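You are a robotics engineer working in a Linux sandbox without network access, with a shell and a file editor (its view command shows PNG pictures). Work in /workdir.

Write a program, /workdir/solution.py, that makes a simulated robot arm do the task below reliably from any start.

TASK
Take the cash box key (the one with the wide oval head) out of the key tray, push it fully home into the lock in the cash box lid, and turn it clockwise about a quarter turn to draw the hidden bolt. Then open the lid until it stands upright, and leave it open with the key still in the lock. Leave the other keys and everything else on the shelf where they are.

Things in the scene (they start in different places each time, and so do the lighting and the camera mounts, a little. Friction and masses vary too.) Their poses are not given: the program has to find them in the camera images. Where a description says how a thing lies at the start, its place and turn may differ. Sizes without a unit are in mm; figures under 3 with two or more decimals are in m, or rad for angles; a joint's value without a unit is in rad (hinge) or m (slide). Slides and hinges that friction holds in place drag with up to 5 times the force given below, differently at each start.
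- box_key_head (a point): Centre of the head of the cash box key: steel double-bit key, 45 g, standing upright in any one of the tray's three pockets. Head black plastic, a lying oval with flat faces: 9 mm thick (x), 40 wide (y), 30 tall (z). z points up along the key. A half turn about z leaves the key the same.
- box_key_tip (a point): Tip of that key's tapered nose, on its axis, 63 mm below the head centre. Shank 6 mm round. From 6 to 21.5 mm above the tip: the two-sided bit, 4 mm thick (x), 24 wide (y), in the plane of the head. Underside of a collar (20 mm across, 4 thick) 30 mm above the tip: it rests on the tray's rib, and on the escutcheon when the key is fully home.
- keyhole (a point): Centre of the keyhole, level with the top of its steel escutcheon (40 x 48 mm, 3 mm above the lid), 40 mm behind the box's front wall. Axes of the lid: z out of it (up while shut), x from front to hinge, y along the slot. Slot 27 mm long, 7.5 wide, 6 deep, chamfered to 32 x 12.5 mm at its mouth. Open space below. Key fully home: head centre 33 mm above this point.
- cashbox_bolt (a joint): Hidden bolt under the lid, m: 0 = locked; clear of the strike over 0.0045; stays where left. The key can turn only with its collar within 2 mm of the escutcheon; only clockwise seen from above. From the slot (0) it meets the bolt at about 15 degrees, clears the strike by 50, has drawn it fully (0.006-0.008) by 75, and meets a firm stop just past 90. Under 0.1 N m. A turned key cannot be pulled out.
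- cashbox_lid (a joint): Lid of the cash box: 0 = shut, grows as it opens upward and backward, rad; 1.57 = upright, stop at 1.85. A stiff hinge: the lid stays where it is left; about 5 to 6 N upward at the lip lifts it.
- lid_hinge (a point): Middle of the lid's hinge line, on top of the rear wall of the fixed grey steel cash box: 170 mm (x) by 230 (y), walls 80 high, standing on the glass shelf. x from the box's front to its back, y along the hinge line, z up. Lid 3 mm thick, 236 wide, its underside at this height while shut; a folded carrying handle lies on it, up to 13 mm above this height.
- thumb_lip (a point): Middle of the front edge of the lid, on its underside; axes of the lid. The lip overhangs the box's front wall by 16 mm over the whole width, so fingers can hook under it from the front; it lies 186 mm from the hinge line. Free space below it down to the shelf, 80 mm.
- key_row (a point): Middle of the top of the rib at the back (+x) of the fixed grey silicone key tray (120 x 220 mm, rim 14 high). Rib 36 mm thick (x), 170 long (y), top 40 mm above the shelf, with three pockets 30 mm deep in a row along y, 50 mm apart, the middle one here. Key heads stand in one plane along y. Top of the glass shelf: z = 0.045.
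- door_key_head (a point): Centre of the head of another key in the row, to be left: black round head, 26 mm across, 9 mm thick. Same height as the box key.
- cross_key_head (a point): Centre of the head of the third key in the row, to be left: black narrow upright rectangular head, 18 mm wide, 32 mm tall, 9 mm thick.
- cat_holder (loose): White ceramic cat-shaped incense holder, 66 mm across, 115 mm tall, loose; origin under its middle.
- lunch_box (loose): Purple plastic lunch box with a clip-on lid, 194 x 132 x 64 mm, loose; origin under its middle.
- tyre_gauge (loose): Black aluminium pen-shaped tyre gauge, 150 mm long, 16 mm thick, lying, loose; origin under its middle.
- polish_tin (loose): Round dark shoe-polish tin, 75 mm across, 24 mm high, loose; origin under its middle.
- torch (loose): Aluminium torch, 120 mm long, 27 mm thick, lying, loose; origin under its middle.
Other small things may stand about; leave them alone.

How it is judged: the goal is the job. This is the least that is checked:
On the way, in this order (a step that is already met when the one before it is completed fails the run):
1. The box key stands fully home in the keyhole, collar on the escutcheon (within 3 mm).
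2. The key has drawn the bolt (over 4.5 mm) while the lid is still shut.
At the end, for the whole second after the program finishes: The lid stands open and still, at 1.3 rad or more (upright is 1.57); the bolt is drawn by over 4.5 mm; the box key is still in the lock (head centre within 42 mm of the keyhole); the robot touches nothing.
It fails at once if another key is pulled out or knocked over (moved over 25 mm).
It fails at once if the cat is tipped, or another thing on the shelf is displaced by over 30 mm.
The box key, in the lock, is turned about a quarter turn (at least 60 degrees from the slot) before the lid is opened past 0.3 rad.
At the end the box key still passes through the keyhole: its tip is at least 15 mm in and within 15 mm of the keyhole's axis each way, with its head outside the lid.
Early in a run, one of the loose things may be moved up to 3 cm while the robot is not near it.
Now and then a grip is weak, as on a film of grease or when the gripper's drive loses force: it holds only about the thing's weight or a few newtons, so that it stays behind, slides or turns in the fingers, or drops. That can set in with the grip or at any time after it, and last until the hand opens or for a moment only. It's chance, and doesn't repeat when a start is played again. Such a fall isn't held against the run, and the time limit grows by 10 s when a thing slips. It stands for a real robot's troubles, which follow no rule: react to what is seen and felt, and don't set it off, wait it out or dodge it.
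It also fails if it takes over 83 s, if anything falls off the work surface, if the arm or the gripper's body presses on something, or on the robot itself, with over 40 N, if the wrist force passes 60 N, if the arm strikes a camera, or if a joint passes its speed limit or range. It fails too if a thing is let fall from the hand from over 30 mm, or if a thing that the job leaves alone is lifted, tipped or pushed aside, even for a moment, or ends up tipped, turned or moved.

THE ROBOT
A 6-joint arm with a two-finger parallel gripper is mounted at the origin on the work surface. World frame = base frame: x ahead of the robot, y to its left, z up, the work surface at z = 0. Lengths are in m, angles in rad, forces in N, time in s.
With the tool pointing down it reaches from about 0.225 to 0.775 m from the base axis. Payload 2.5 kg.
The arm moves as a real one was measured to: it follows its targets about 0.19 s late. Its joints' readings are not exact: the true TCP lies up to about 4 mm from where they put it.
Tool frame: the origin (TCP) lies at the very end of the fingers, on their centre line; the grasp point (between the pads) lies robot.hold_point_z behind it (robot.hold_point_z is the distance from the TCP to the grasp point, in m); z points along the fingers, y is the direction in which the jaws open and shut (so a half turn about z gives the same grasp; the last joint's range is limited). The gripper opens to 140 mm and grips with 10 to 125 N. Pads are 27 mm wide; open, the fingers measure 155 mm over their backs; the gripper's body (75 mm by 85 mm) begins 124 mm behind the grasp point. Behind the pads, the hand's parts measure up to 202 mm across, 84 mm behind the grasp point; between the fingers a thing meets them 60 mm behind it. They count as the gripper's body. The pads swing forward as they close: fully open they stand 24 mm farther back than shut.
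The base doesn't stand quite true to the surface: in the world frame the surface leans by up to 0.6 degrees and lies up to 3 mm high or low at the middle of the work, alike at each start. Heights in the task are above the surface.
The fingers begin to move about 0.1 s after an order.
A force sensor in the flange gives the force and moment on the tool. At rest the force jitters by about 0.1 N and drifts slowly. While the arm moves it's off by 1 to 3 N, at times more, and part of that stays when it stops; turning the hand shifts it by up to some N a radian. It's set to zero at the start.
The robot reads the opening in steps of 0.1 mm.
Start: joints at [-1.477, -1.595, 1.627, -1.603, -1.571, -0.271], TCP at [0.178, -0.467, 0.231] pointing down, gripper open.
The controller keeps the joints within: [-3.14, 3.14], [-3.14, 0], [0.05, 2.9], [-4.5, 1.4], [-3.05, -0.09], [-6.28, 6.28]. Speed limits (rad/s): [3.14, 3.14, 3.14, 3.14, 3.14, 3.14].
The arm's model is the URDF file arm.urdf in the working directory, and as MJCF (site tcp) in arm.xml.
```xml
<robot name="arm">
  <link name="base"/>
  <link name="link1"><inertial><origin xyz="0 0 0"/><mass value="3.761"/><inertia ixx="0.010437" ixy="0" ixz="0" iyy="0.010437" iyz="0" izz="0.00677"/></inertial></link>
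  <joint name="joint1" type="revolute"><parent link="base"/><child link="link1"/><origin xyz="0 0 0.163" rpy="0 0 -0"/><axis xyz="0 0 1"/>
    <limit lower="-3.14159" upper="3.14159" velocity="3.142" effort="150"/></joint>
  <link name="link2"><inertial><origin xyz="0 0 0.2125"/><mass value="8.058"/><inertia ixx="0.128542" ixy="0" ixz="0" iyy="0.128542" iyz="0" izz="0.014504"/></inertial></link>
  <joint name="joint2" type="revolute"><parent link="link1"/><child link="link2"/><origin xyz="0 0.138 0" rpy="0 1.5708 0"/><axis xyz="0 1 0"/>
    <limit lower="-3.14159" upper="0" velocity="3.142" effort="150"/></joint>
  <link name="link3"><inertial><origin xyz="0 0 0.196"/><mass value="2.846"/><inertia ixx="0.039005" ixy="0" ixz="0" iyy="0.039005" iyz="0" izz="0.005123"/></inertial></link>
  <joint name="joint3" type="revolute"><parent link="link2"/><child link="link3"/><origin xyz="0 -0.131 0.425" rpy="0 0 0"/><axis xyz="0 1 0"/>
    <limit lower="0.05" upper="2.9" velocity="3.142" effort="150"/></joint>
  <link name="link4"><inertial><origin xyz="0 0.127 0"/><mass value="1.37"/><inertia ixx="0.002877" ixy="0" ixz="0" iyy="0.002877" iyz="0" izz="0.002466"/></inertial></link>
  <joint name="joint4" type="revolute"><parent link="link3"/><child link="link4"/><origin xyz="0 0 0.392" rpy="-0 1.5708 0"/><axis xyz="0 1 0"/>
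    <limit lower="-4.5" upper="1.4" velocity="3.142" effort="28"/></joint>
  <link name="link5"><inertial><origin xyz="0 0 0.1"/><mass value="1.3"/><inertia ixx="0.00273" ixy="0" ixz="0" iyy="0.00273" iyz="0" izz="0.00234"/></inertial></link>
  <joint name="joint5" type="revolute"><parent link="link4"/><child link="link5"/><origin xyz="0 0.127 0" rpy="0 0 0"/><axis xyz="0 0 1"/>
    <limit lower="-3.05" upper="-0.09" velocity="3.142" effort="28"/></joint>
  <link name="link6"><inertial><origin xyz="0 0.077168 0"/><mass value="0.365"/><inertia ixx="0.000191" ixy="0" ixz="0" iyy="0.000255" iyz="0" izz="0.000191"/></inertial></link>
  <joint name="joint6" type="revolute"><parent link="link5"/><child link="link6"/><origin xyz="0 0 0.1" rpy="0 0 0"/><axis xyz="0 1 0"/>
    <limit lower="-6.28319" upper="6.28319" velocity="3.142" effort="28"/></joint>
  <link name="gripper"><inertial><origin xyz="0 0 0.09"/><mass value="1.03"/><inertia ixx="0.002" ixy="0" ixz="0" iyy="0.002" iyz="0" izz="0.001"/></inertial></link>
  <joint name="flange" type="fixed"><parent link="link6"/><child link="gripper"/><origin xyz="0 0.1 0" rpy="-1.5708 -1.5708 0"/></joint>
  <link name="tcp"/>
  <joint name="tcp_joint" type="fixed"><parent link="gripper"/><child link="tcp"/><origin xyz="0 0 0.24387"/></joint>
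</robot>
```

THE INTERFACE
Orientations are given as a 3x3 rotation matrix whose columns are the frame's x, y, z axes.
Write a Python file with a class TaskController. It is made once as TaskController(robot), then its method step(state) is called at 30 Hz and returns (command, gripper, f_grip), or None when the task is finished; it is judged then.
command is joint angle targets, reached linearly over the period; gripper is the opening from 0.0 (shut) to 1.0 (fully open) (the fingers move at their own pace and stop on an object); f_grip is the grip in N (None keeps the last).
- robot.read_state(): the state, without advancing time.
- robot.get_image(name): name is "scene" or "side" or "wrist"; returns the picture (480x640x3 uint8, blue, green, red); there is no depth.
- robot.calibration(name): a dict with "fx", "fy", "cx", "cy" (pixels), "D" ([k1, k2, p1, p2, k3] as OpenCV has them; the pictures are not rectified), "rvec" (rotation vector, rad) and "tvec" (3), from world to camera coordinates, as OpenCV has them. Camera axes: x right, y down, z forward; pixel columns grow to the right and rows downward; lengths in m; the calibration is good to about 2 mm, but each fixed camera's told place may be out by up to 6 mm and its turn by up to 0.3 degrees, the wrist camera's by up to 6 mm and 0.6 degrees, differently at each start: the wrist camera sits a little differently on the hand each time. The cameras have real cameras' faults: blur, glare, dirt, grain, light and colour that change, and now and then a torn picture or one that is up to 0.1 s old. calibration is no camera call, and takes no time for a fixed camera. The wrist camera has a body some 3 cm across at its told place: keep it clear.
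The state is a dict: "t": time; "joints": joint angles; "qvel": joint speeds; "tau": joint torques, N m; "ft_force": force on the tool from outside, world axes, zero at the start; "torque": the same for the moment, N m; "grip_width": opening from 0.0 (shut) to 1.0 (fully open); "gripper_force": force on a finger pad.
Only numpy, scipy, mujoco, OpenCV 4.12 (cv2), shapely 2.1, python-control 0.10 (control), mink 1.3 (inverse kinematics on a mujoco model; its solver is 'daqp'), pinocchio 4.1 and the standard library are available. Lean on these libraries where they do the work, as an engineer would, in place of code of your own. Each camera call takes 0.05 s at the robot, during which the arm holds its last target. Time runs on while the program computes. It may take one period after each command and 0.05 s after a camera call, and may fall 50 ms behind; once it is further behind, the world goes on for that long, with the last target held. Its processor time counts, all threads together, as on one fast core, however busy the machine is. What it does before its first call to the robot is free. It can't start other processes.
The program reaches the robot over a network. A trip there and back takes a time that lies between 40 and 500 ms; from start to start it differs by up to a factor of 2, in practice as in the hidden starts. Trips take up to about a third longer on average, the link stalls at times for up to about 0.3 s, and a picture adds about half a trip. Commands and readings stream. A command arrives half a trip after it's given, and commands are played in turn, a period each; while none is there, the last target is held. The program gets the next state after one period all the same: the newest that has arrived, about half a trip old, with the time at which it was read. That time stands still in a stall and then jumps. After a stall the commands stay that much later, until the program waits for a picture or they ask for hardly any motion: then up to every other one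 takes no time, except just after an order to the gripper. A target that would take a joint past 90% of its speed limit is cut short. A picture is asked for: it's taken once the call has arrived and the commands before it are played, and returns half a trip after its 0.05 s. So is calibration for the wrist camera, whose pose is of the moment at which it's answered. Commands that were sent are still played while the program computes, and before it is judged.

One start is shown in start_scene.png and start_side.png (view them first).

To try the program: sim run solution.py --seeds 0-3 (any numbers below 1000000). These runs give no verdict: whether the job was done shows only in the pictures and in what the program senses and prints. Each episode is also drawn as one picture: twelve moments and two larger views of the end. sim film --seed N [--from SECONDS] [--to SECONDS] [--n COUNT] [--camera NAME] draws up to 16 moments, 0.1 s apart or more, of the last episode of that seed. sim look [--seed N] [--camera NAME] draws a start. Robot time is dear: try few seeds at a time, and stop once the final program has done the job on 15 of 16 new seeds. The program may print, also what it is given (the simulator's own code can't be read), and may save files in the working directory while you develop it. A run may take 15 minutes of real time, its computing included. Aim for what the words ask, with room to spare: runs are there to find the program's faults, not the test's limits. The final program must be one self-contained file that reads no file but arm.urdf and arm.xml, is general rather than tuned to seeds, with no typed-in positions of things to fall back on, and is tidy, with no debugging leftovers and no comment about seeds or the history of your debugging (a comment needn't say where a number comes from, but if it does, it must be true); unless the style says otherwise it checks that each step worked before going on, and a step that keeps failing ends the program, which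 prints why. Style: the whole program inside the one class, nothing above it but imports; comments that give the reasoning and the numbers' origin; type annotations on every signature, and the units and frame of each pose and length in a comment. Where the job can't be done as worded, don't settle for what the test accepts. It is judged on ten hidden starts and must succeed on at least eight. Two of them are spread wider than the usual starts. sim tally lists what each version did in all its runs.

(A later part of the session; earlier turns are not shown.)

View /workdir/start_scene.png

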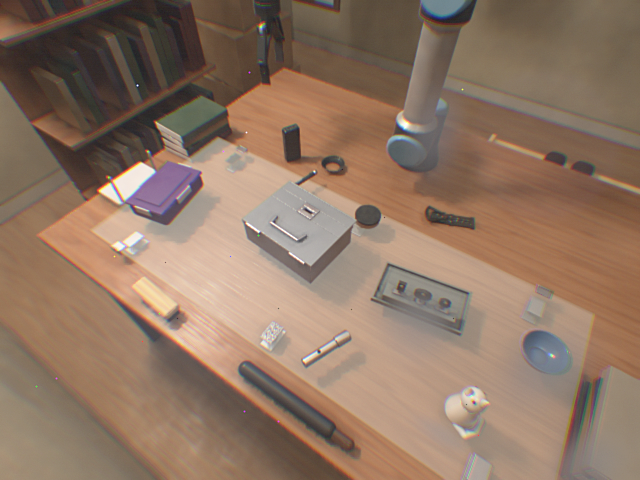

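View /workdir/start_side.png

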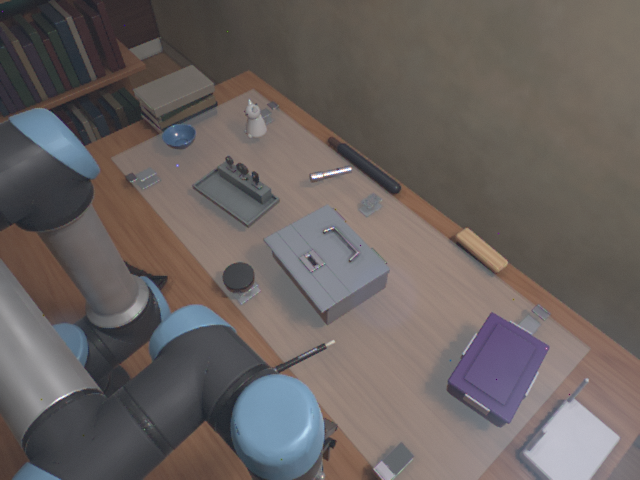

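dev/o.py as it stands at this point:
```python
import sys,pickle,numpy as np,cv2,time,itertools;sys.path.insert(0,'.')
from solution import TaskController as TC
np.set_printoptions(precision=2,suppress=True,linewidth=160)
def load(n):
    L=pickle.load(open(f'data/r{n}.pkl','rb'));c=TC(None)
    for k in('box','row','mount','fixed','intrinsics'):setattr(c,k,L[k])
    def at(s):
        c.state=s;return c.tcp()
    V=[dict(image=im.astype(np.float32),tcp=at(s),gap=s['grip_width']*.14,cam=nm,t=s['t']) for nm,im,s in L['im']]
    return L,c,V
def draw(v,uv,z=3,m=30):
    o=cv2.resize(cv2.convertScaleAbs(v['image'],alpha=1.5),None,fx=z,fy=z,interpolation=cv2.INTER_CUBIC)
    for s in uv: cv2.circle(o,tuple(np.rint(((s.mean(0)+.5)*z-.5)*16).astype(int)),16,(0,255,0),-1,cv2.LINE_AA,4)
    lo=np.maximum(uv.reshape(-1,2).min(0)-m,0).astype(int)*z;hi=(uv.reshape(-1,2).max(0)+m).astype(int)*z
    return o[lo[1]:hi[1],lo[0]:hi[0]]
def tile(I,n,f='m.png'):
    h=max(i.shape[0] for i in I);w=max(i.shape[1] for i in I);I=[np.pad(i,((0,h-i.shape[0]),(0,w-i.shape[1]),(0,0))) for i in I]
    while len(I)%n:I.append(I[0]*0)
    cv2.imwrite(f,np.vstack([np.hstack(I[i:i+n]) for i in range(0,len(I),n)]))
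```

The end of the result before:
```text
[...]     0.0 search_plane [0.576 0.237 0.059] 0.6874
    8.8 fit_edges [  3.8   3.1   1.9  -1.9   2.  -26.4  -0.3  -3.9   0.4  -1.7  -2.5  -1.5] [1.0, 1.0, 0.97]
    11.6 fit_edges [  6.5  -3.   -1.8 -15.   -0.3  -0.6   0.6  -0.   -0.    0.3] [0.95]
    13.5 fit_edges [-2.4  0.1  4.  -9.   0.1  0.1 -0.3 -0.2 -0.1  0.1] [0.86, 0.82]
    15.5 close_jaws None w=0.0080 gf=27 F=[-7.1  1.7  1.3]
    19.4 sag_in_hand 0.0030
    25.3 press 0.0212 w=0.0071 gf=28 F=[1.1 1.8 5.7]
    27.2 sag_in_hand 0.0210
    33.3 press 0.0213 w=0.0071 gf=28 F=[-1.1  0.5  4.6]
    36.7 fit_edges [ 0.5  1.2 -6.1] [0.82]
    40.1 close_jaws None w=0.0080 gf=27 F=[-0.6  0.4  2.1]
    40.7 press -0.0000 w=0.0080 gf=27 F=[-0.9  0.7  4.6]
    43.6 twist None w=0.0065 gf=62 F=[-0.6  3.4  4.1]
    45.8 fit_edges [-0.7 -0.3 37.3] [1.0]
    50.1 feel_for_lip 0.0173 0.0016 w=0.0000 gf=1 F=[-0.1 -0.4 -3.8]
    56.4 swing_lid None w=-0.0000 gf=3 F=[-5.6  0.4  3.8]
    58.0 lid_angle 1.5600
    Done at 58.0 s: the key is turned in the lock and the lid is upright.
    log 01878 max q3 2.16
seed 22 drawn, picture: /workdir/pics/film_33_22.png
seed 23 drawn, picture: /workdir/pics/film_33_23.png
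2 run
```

```bash
cd /workdir; cat > dev/o5.py <<'E'
from o import *
import glob,ast
B=[]
for f in glob.glob('data/r*.pkl'):
    b=pickle.load(open(f,'rb'))['box'];B.append([b[0,3],b[1,3],np.arctan2(b[1,0],b[0,0])])
print(len(B),np.min(B,0),np.max(B,0))
L,c,V=load('60282');a=np.array(L['tr']);q0=a[200,1:7];rng=np.random.default_rng(0);r=[]
for i in range(400):
    x,y,yaw=rng.uniform([.46,-.35,-.42],[.62,.04,.42]);c.box=c.pose([x,y,.131],[0,0,yaw]);c.joints=q0.copy();c.state=dict(joints=q0);c.target=c.tcp()
    r.append(c.joints_for(c.hook(0,-.008,-.004,np.radians(35)))[2])
print(np.mean(np.array(r)>2.75),np.percentile(r,[90,99,100]))
t=ast.parse(open('solution.py').read());print([type(n).__name__ for n in t.body])
for n in ast.walk(t):
    if isinstance(n,ast.FunctionDef) and (n.returns is None or any(a.annotation is None and a.arg!='self' for a in n.args.args)):print('unannotated',n.name)
E
python dev/o5.py; sim run solution.py --seeds 100-107
```

```text
16 [ 0.5  -0.28 -0.24] [ 0.58 -0.02  0.18]
0.0 [2.51 2.68 2.7 ]
['Import', 'ImportFrom', 'Import', 'Import', 'Import', 'Import', 'Import', 'ImportFrom', 'ClassDef']
seed 100: ran (41.35 s, 0.74 s of it while the program computed)
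  peaks (forces smoothed over 0.04 s; joint_speed as a share of its limit): {'wrist_N': 14.08, 'joint_speed': 0.61}
  printed:
    Done at 40.0 s: the key is turned in the lock and the lid is upright.
seed 101: ran (43.78 s, 0.72 s of it while the program computed)
  peaks (forces smoothed over 0.04 s; joint_speed as a share of its limit): {'wrist_N': 13.17, 'joint_speed': 0.59}
  printed:
    Done at 42.4 s: the key is turned in the lock and the lid is upright.
seed 102: ran (42.57 s, 0.72 s of it while the program computed)
  peaks (forces smoothed over 0.04 s; joint_speed as a share of its limit): {'wrist_N': 14.58, 'joint_speed': 0.63}
  printed:
    Done at 41.2 s: the key is turned in the lock and the lid is upright.
seed 103: ran (42.92 s, 0.68 s of it while the program computed)
  peaks (forces smoothed over 0.04 s; joint_speed as a share of its limit): {'wrist_N': 16.61, 'joint_speed': 0.59}
  printed:
    Done at 41.5 s: the key is turned in the lock and the lid is upright.
seed 104: ran (43.66 s, 0.68 s of it while the program computed)
  peaks (forces smoothed over 0.04 s; joint_speed as a share of its limit): {'wrist_N': 14.55, 'joint_speed': 0.62}
  printed:
    Done at 42.3 s: the key is turned in the lock and the lid is upright.
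seed 105: ran (43.51 s, 0.68 s of it while the program computed)
  peaks (forces smoothed over 0.04 s; joint_speed as a share of its limit): {'wrist_N': 16.0, 'joint_speed': 0.63}
  printed:
    Done at 42.1 s: the key is turned in the lock and the lid is upright.
seed 106: ran (46.37 s, 0.68 s of it while the program computed)
  peaks (forces smoothed over 0.04 s; joint_speed as a share of its limit): {'wrist_N': 15.25, 'joint_speed': 0.59}
  printed:
    Done at 45.0 s: the key is turned in the lock and the lid is upright.
seed 107: ran (43.78 s, 0.68 s of it while the program computed)
  peaks (forces smoothed over 0.04 s; joint_speed as a share of its limit): {'wrist_N': 14.78, 'joint_speed': 0.59}
  printed:
    Done at 42.4 s: the key is turned in the lock and the lid is upright.
seed 100 drawn, picture: /workdir/pics/film_41_100.png
seed 101 drawn, picture: /workdir/pics/film_41_101.png
seed 102 drawn, picture: /workdir/pics/film_41_102.png
seed 103 drawn, picture: /workdir/pics/film_41_103.png
seed 104 drawn, picture: /workdir/pics/film_41_104.png
seed 105 drawn, picture: /workdir/pics/film_41_105.png
seed 106 drawn, picture: /workdir/pics/film_41_106.png
seed 107 drawn, picture: /workdir/pics/film_41_107.png
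8 run
```

```bash
cd /workdir; sim run solution.py --seeds 108-115 | grep -v drawn; python - <<'E'
import cv2,numpy as np,glob
def t(s):
    im=cv2.imread(sorted(glob.glob(f'pics/film_*_{s}.png'))[-1])
    a=cv2.resize(im[0:225,0:300],(480,360),interpolation=cv2.INTER_CUBIC);b=cv2.resize(im[450:675,900:1200],(480,360),interpolation=cv2.INTER_CUBIC)
    return cv2.putText(np.hstack([a[60:,40:],b[60:,40:]]),str(s),(5,20),0,.7,(0,255,0),2)
for k,f in((100,'m.png'),(108,'m2.png')):
    cv2.imwrite(f,np.vstack([np.hstack([t(s),t(s+1)]) for s in range(k,k+8,2)]))
E
sim tally
```

View /workdir/m.png

View /workdir/m2.png

```text
seed 108: ran (44.66 s, 0.68 s of it while the program computed)
  peaks (forces smoothed over 0.04 s; joint_speed as a share of its limit): {'wrist_N': 15.17, 'joint_speed': 0.62}
  printed:
    Done at 43.3 s: the key is turned in the lock and the lid is upright.
seed 109: ran (44.22 s, 0.72 s of it while the program computed)
  peaks (forces smoothed over 0.04 s; joint_speed as a share of its limit): {'wrist_N': 13.71, 'joint_speed': 0.59}
  printed:
    Done at 42.9 s: the key is turned in the lock and the lid is upright.
seed 110: ran (41.12 s, 0.69 s of it while the program computed)
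  peaks (forces smoothed over 0.04 s; joint_speed as a share of its limit): {'wrist_N': 13.15, 'joint_speed': 0.59}
  printed:
    Done at 39.8 s: the key is turned in the lock and the lid is upright.
seed 111: ran (41.63 s, 0.72 s of it while the program computed)
  peaks (forces smoothed over 0.04 s; joint_speed as a share of its limit): {'wrist_N': 12.74, 'joint_speed': 0.59}
  printed:
    Done at 40.3 s: the key is turned in the lock and the lid is upright.
seed 112: ran (42.94 s, 0.69 s of it while the program computed)
  peaks (forces smoothed over 0.04 s; joint_speed as a share of its limit): {'wrist_N': 15.47, 'joint_speed': 0.64}
  printed:
    Done at 41.6 s: the key is turned in the lock and the lid is upright.
seed 113: ran (43.53 s, 0.62 s of it while the program computed)
  peaks (forces smoothed over 0.04 s; joint_speed as a share of its limit): {'wrist_N': 12.04, 'joint_speed': 0.59}
  printed:
    Done at 42.2 s: the key is turned in the lock and the lid is upright.
seed 114: ran (48.93 s, 0.89 s of it while the program computed)
  peaks (forces smoothed over 0.04 s; joint_speed as a share of its limit): {'wrist_N': 14.61, 'joint_speed': 0.59}
  printed:
    The key slipped from the fingers at 15.0 s.
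    Done at 47.6 s: the key is turned in the lock and the lid is upright.
seed 115: ran (42.62 s, 0.69 s of it while the program computed)
  peaks (forces smoothed over 0.04 s; joint_speed as a share of its limit): {'wrist_N': 15.96, 'joint_speed': 0.6}
  printed:
    Done at 41.3 s: the key is turned in the lock and the lid is upright.
8 run
version 1, dev/p0.py: 1 runs, on seeds 1; peak wrist force 0 N, highest fall 0 mm, largest shift of a thing to be left alone 0 mm
version 2, dev/p1.py: 6 runs, on seeds 1-6; peak wrist force 2 N, highest fall 0 mm, largest shift of a thing to be left alone 0 mm
version 3, dev/p2.py: 4 runs, on seeds 2,5,7-8; peak wrist force 2 N, highest fall 0 mm, largest shift of a thing to be left alone 0 mm
version 4, dev/logged.py: 2 runs, on seeds 2,5; peak wrist force 24 N, highest fall 0 mm, largest shift of a thing to be left alone 0 mm
version 5, dev/logged.py: 4 runs, on seeds 2,10-12; peak wrist force 16 N, highest fall 0 mm, largest shift of a thing to be left alone 0 mm
version 6, dev/logged.py: 6 runs, on seeds 12-17; peak wrist force 19 N, highest fall 0 mm, largest shift of a thing to be left alone 0 mm
version 7, dev/logged.py: 1 runs, on seeds 18; peak wrist force 21 N, highest fall 0 mm, largest shift of a thing to be left alone 0 mm
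version 8, dev/logged.py: 1 runs, on seeds 19; peak wrist force 2 N, highest fall 151 mm, largest shift of a thing to be left alone 0 mm
version 9, dev/logged.py: 4 runs, on seeds 20-23; peak wrist force 2 N, highest fall 74 mm, largest shift of a thing to be left alone 0 mm
version 10, dev/logged.py: 2 runs, on seeds 20-21; peak wrist force 20 N, highest fall 57 mm, largest shift of a thing to be left alone 0 mm
version 11, dev/logged.py: 2 runs, on seeds 22-23; peak wrist force 28 N, highest fall 9 mm, largest shift of a thing to be left alone 0 mm
version 12, solution.py as it stands: 16 runs, on seeds 100-115; peak wrist force 17 N, highest fall 0 mm, largest shift of a thing to be left alone 0 mm
```

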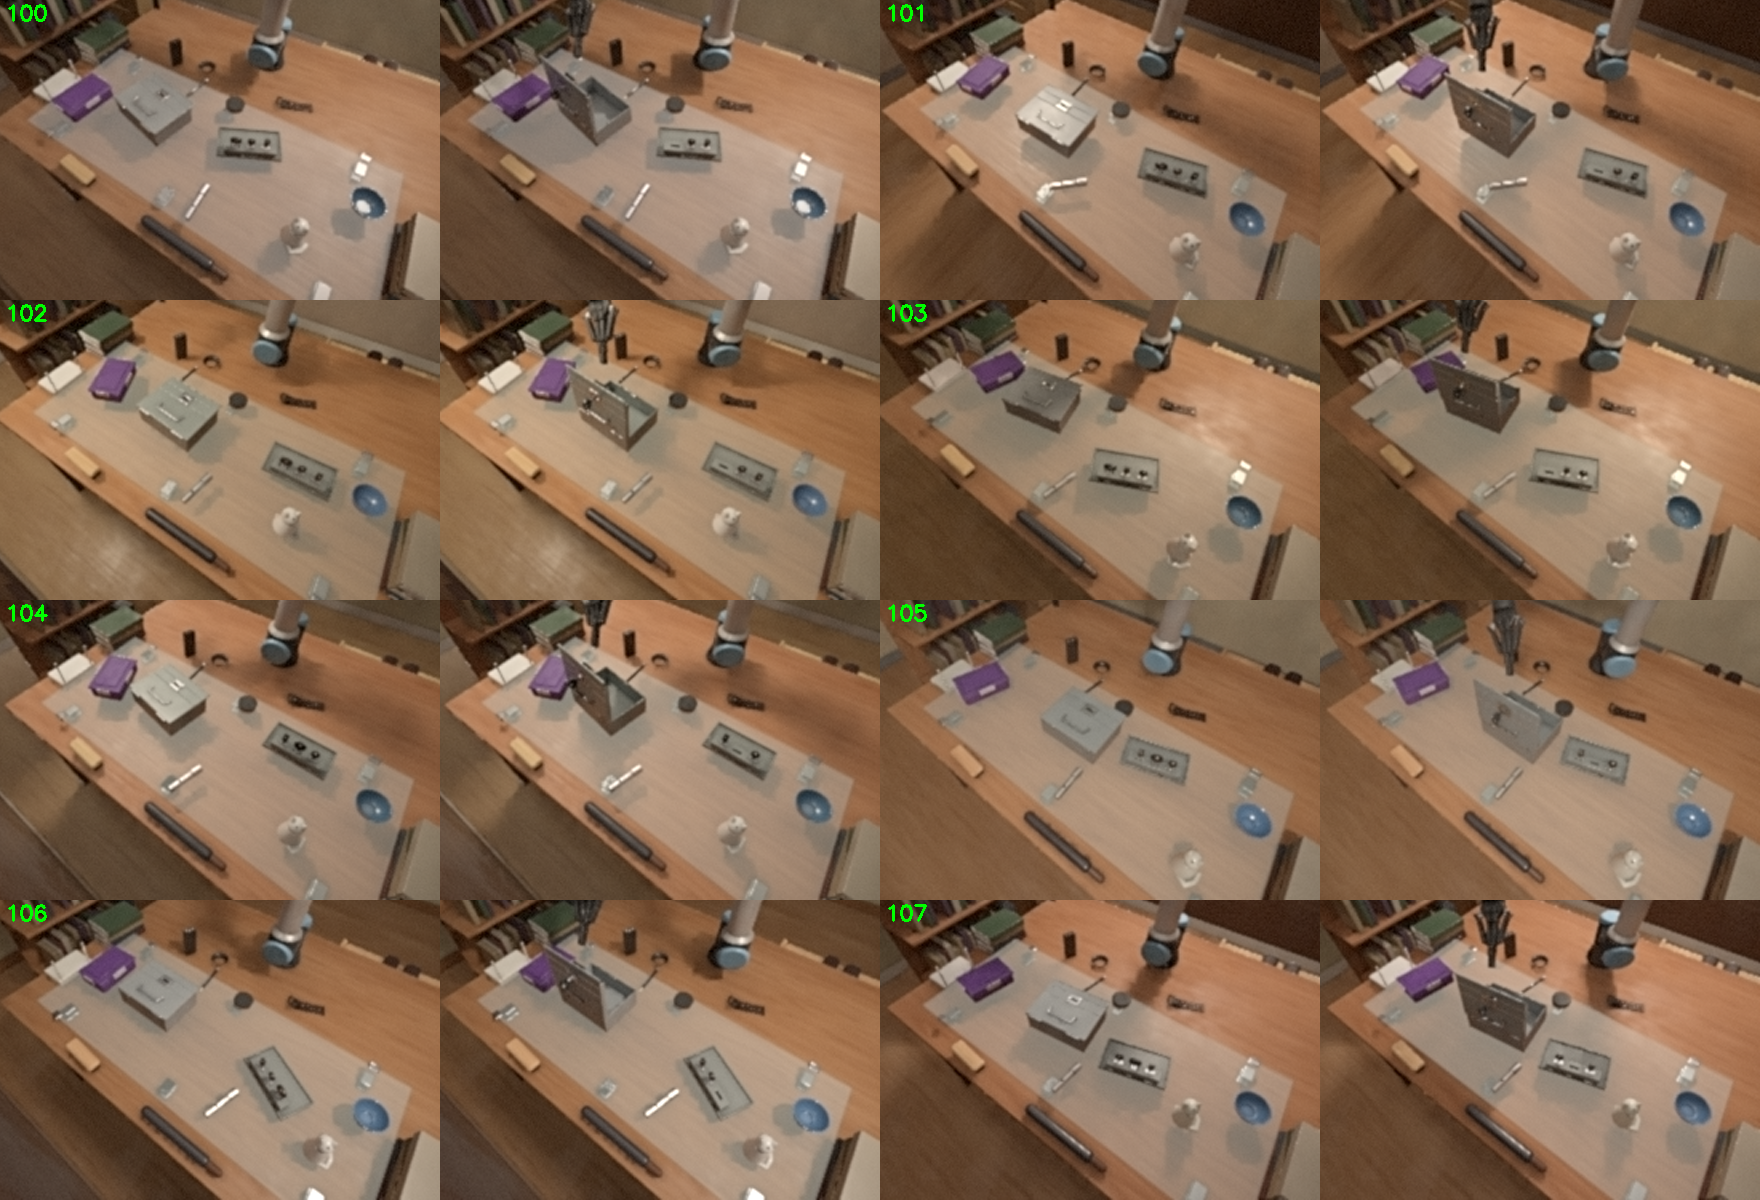

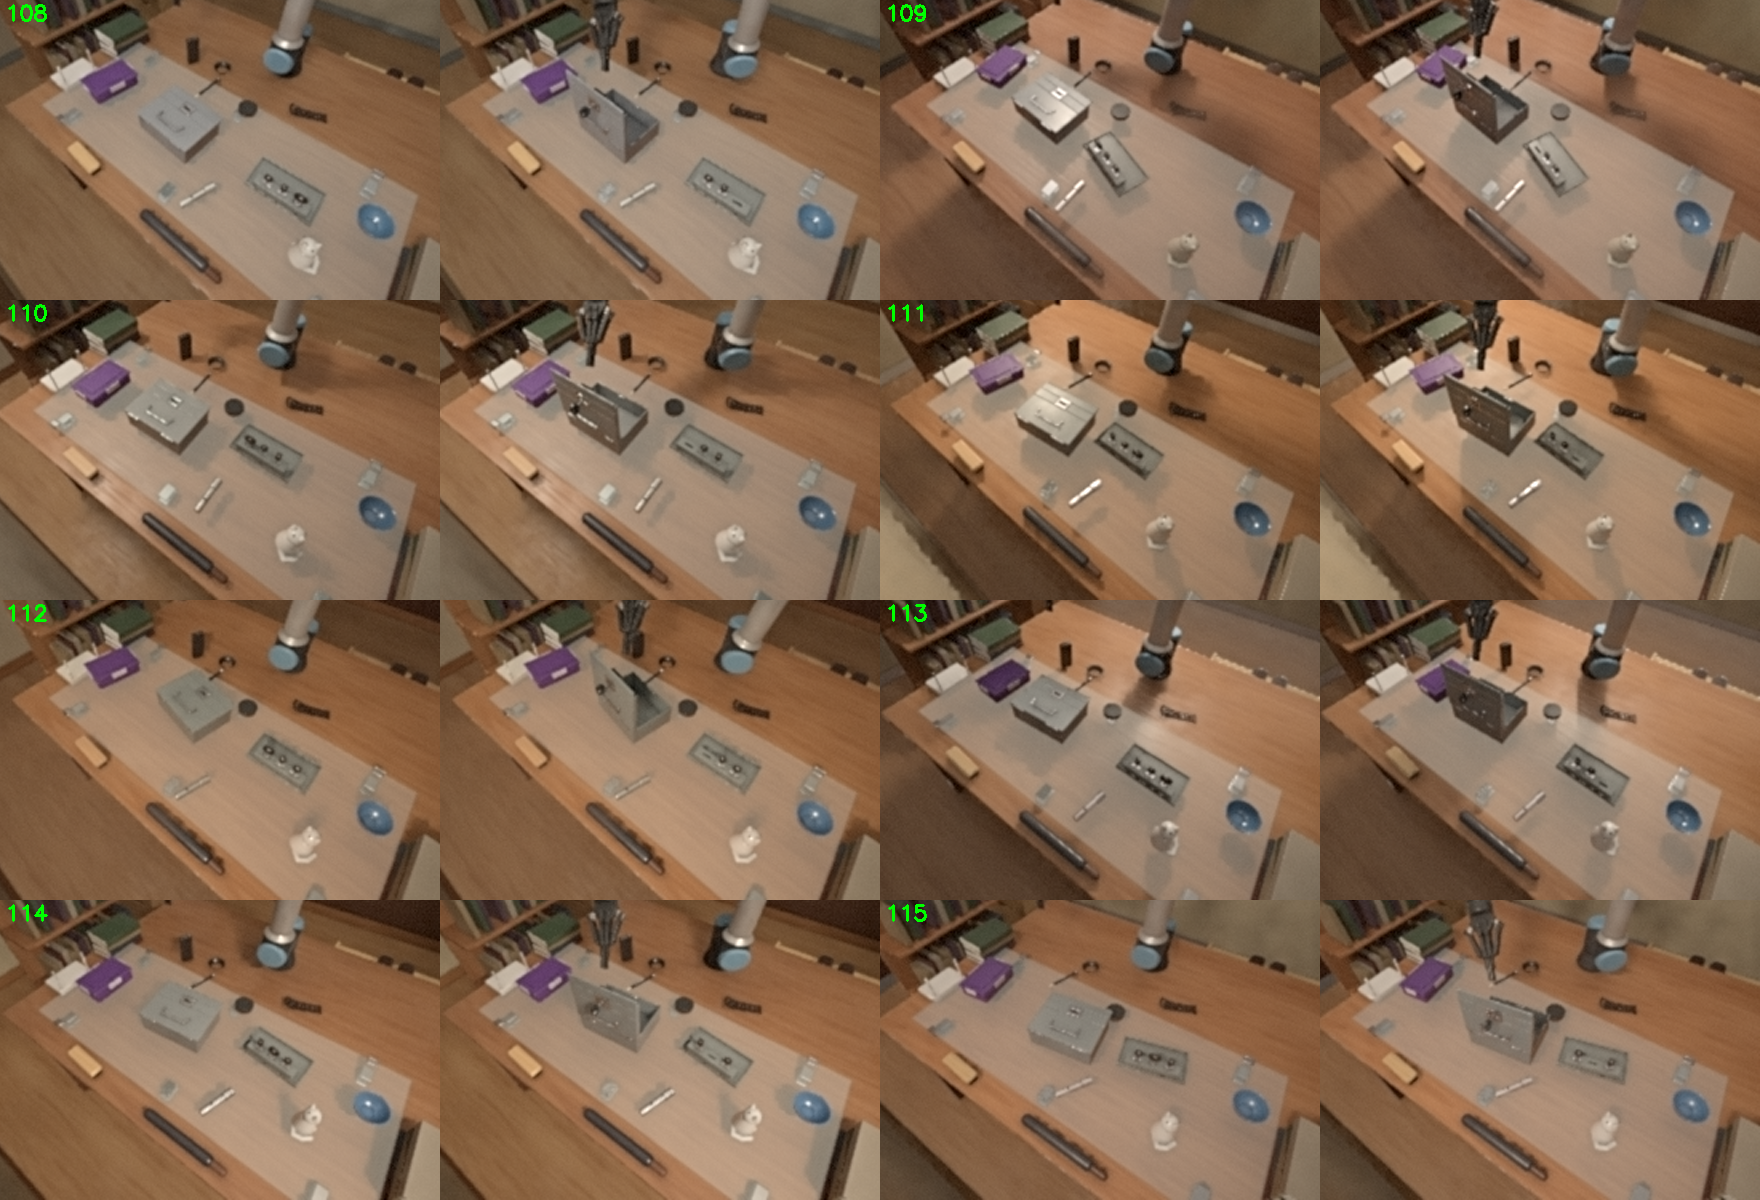

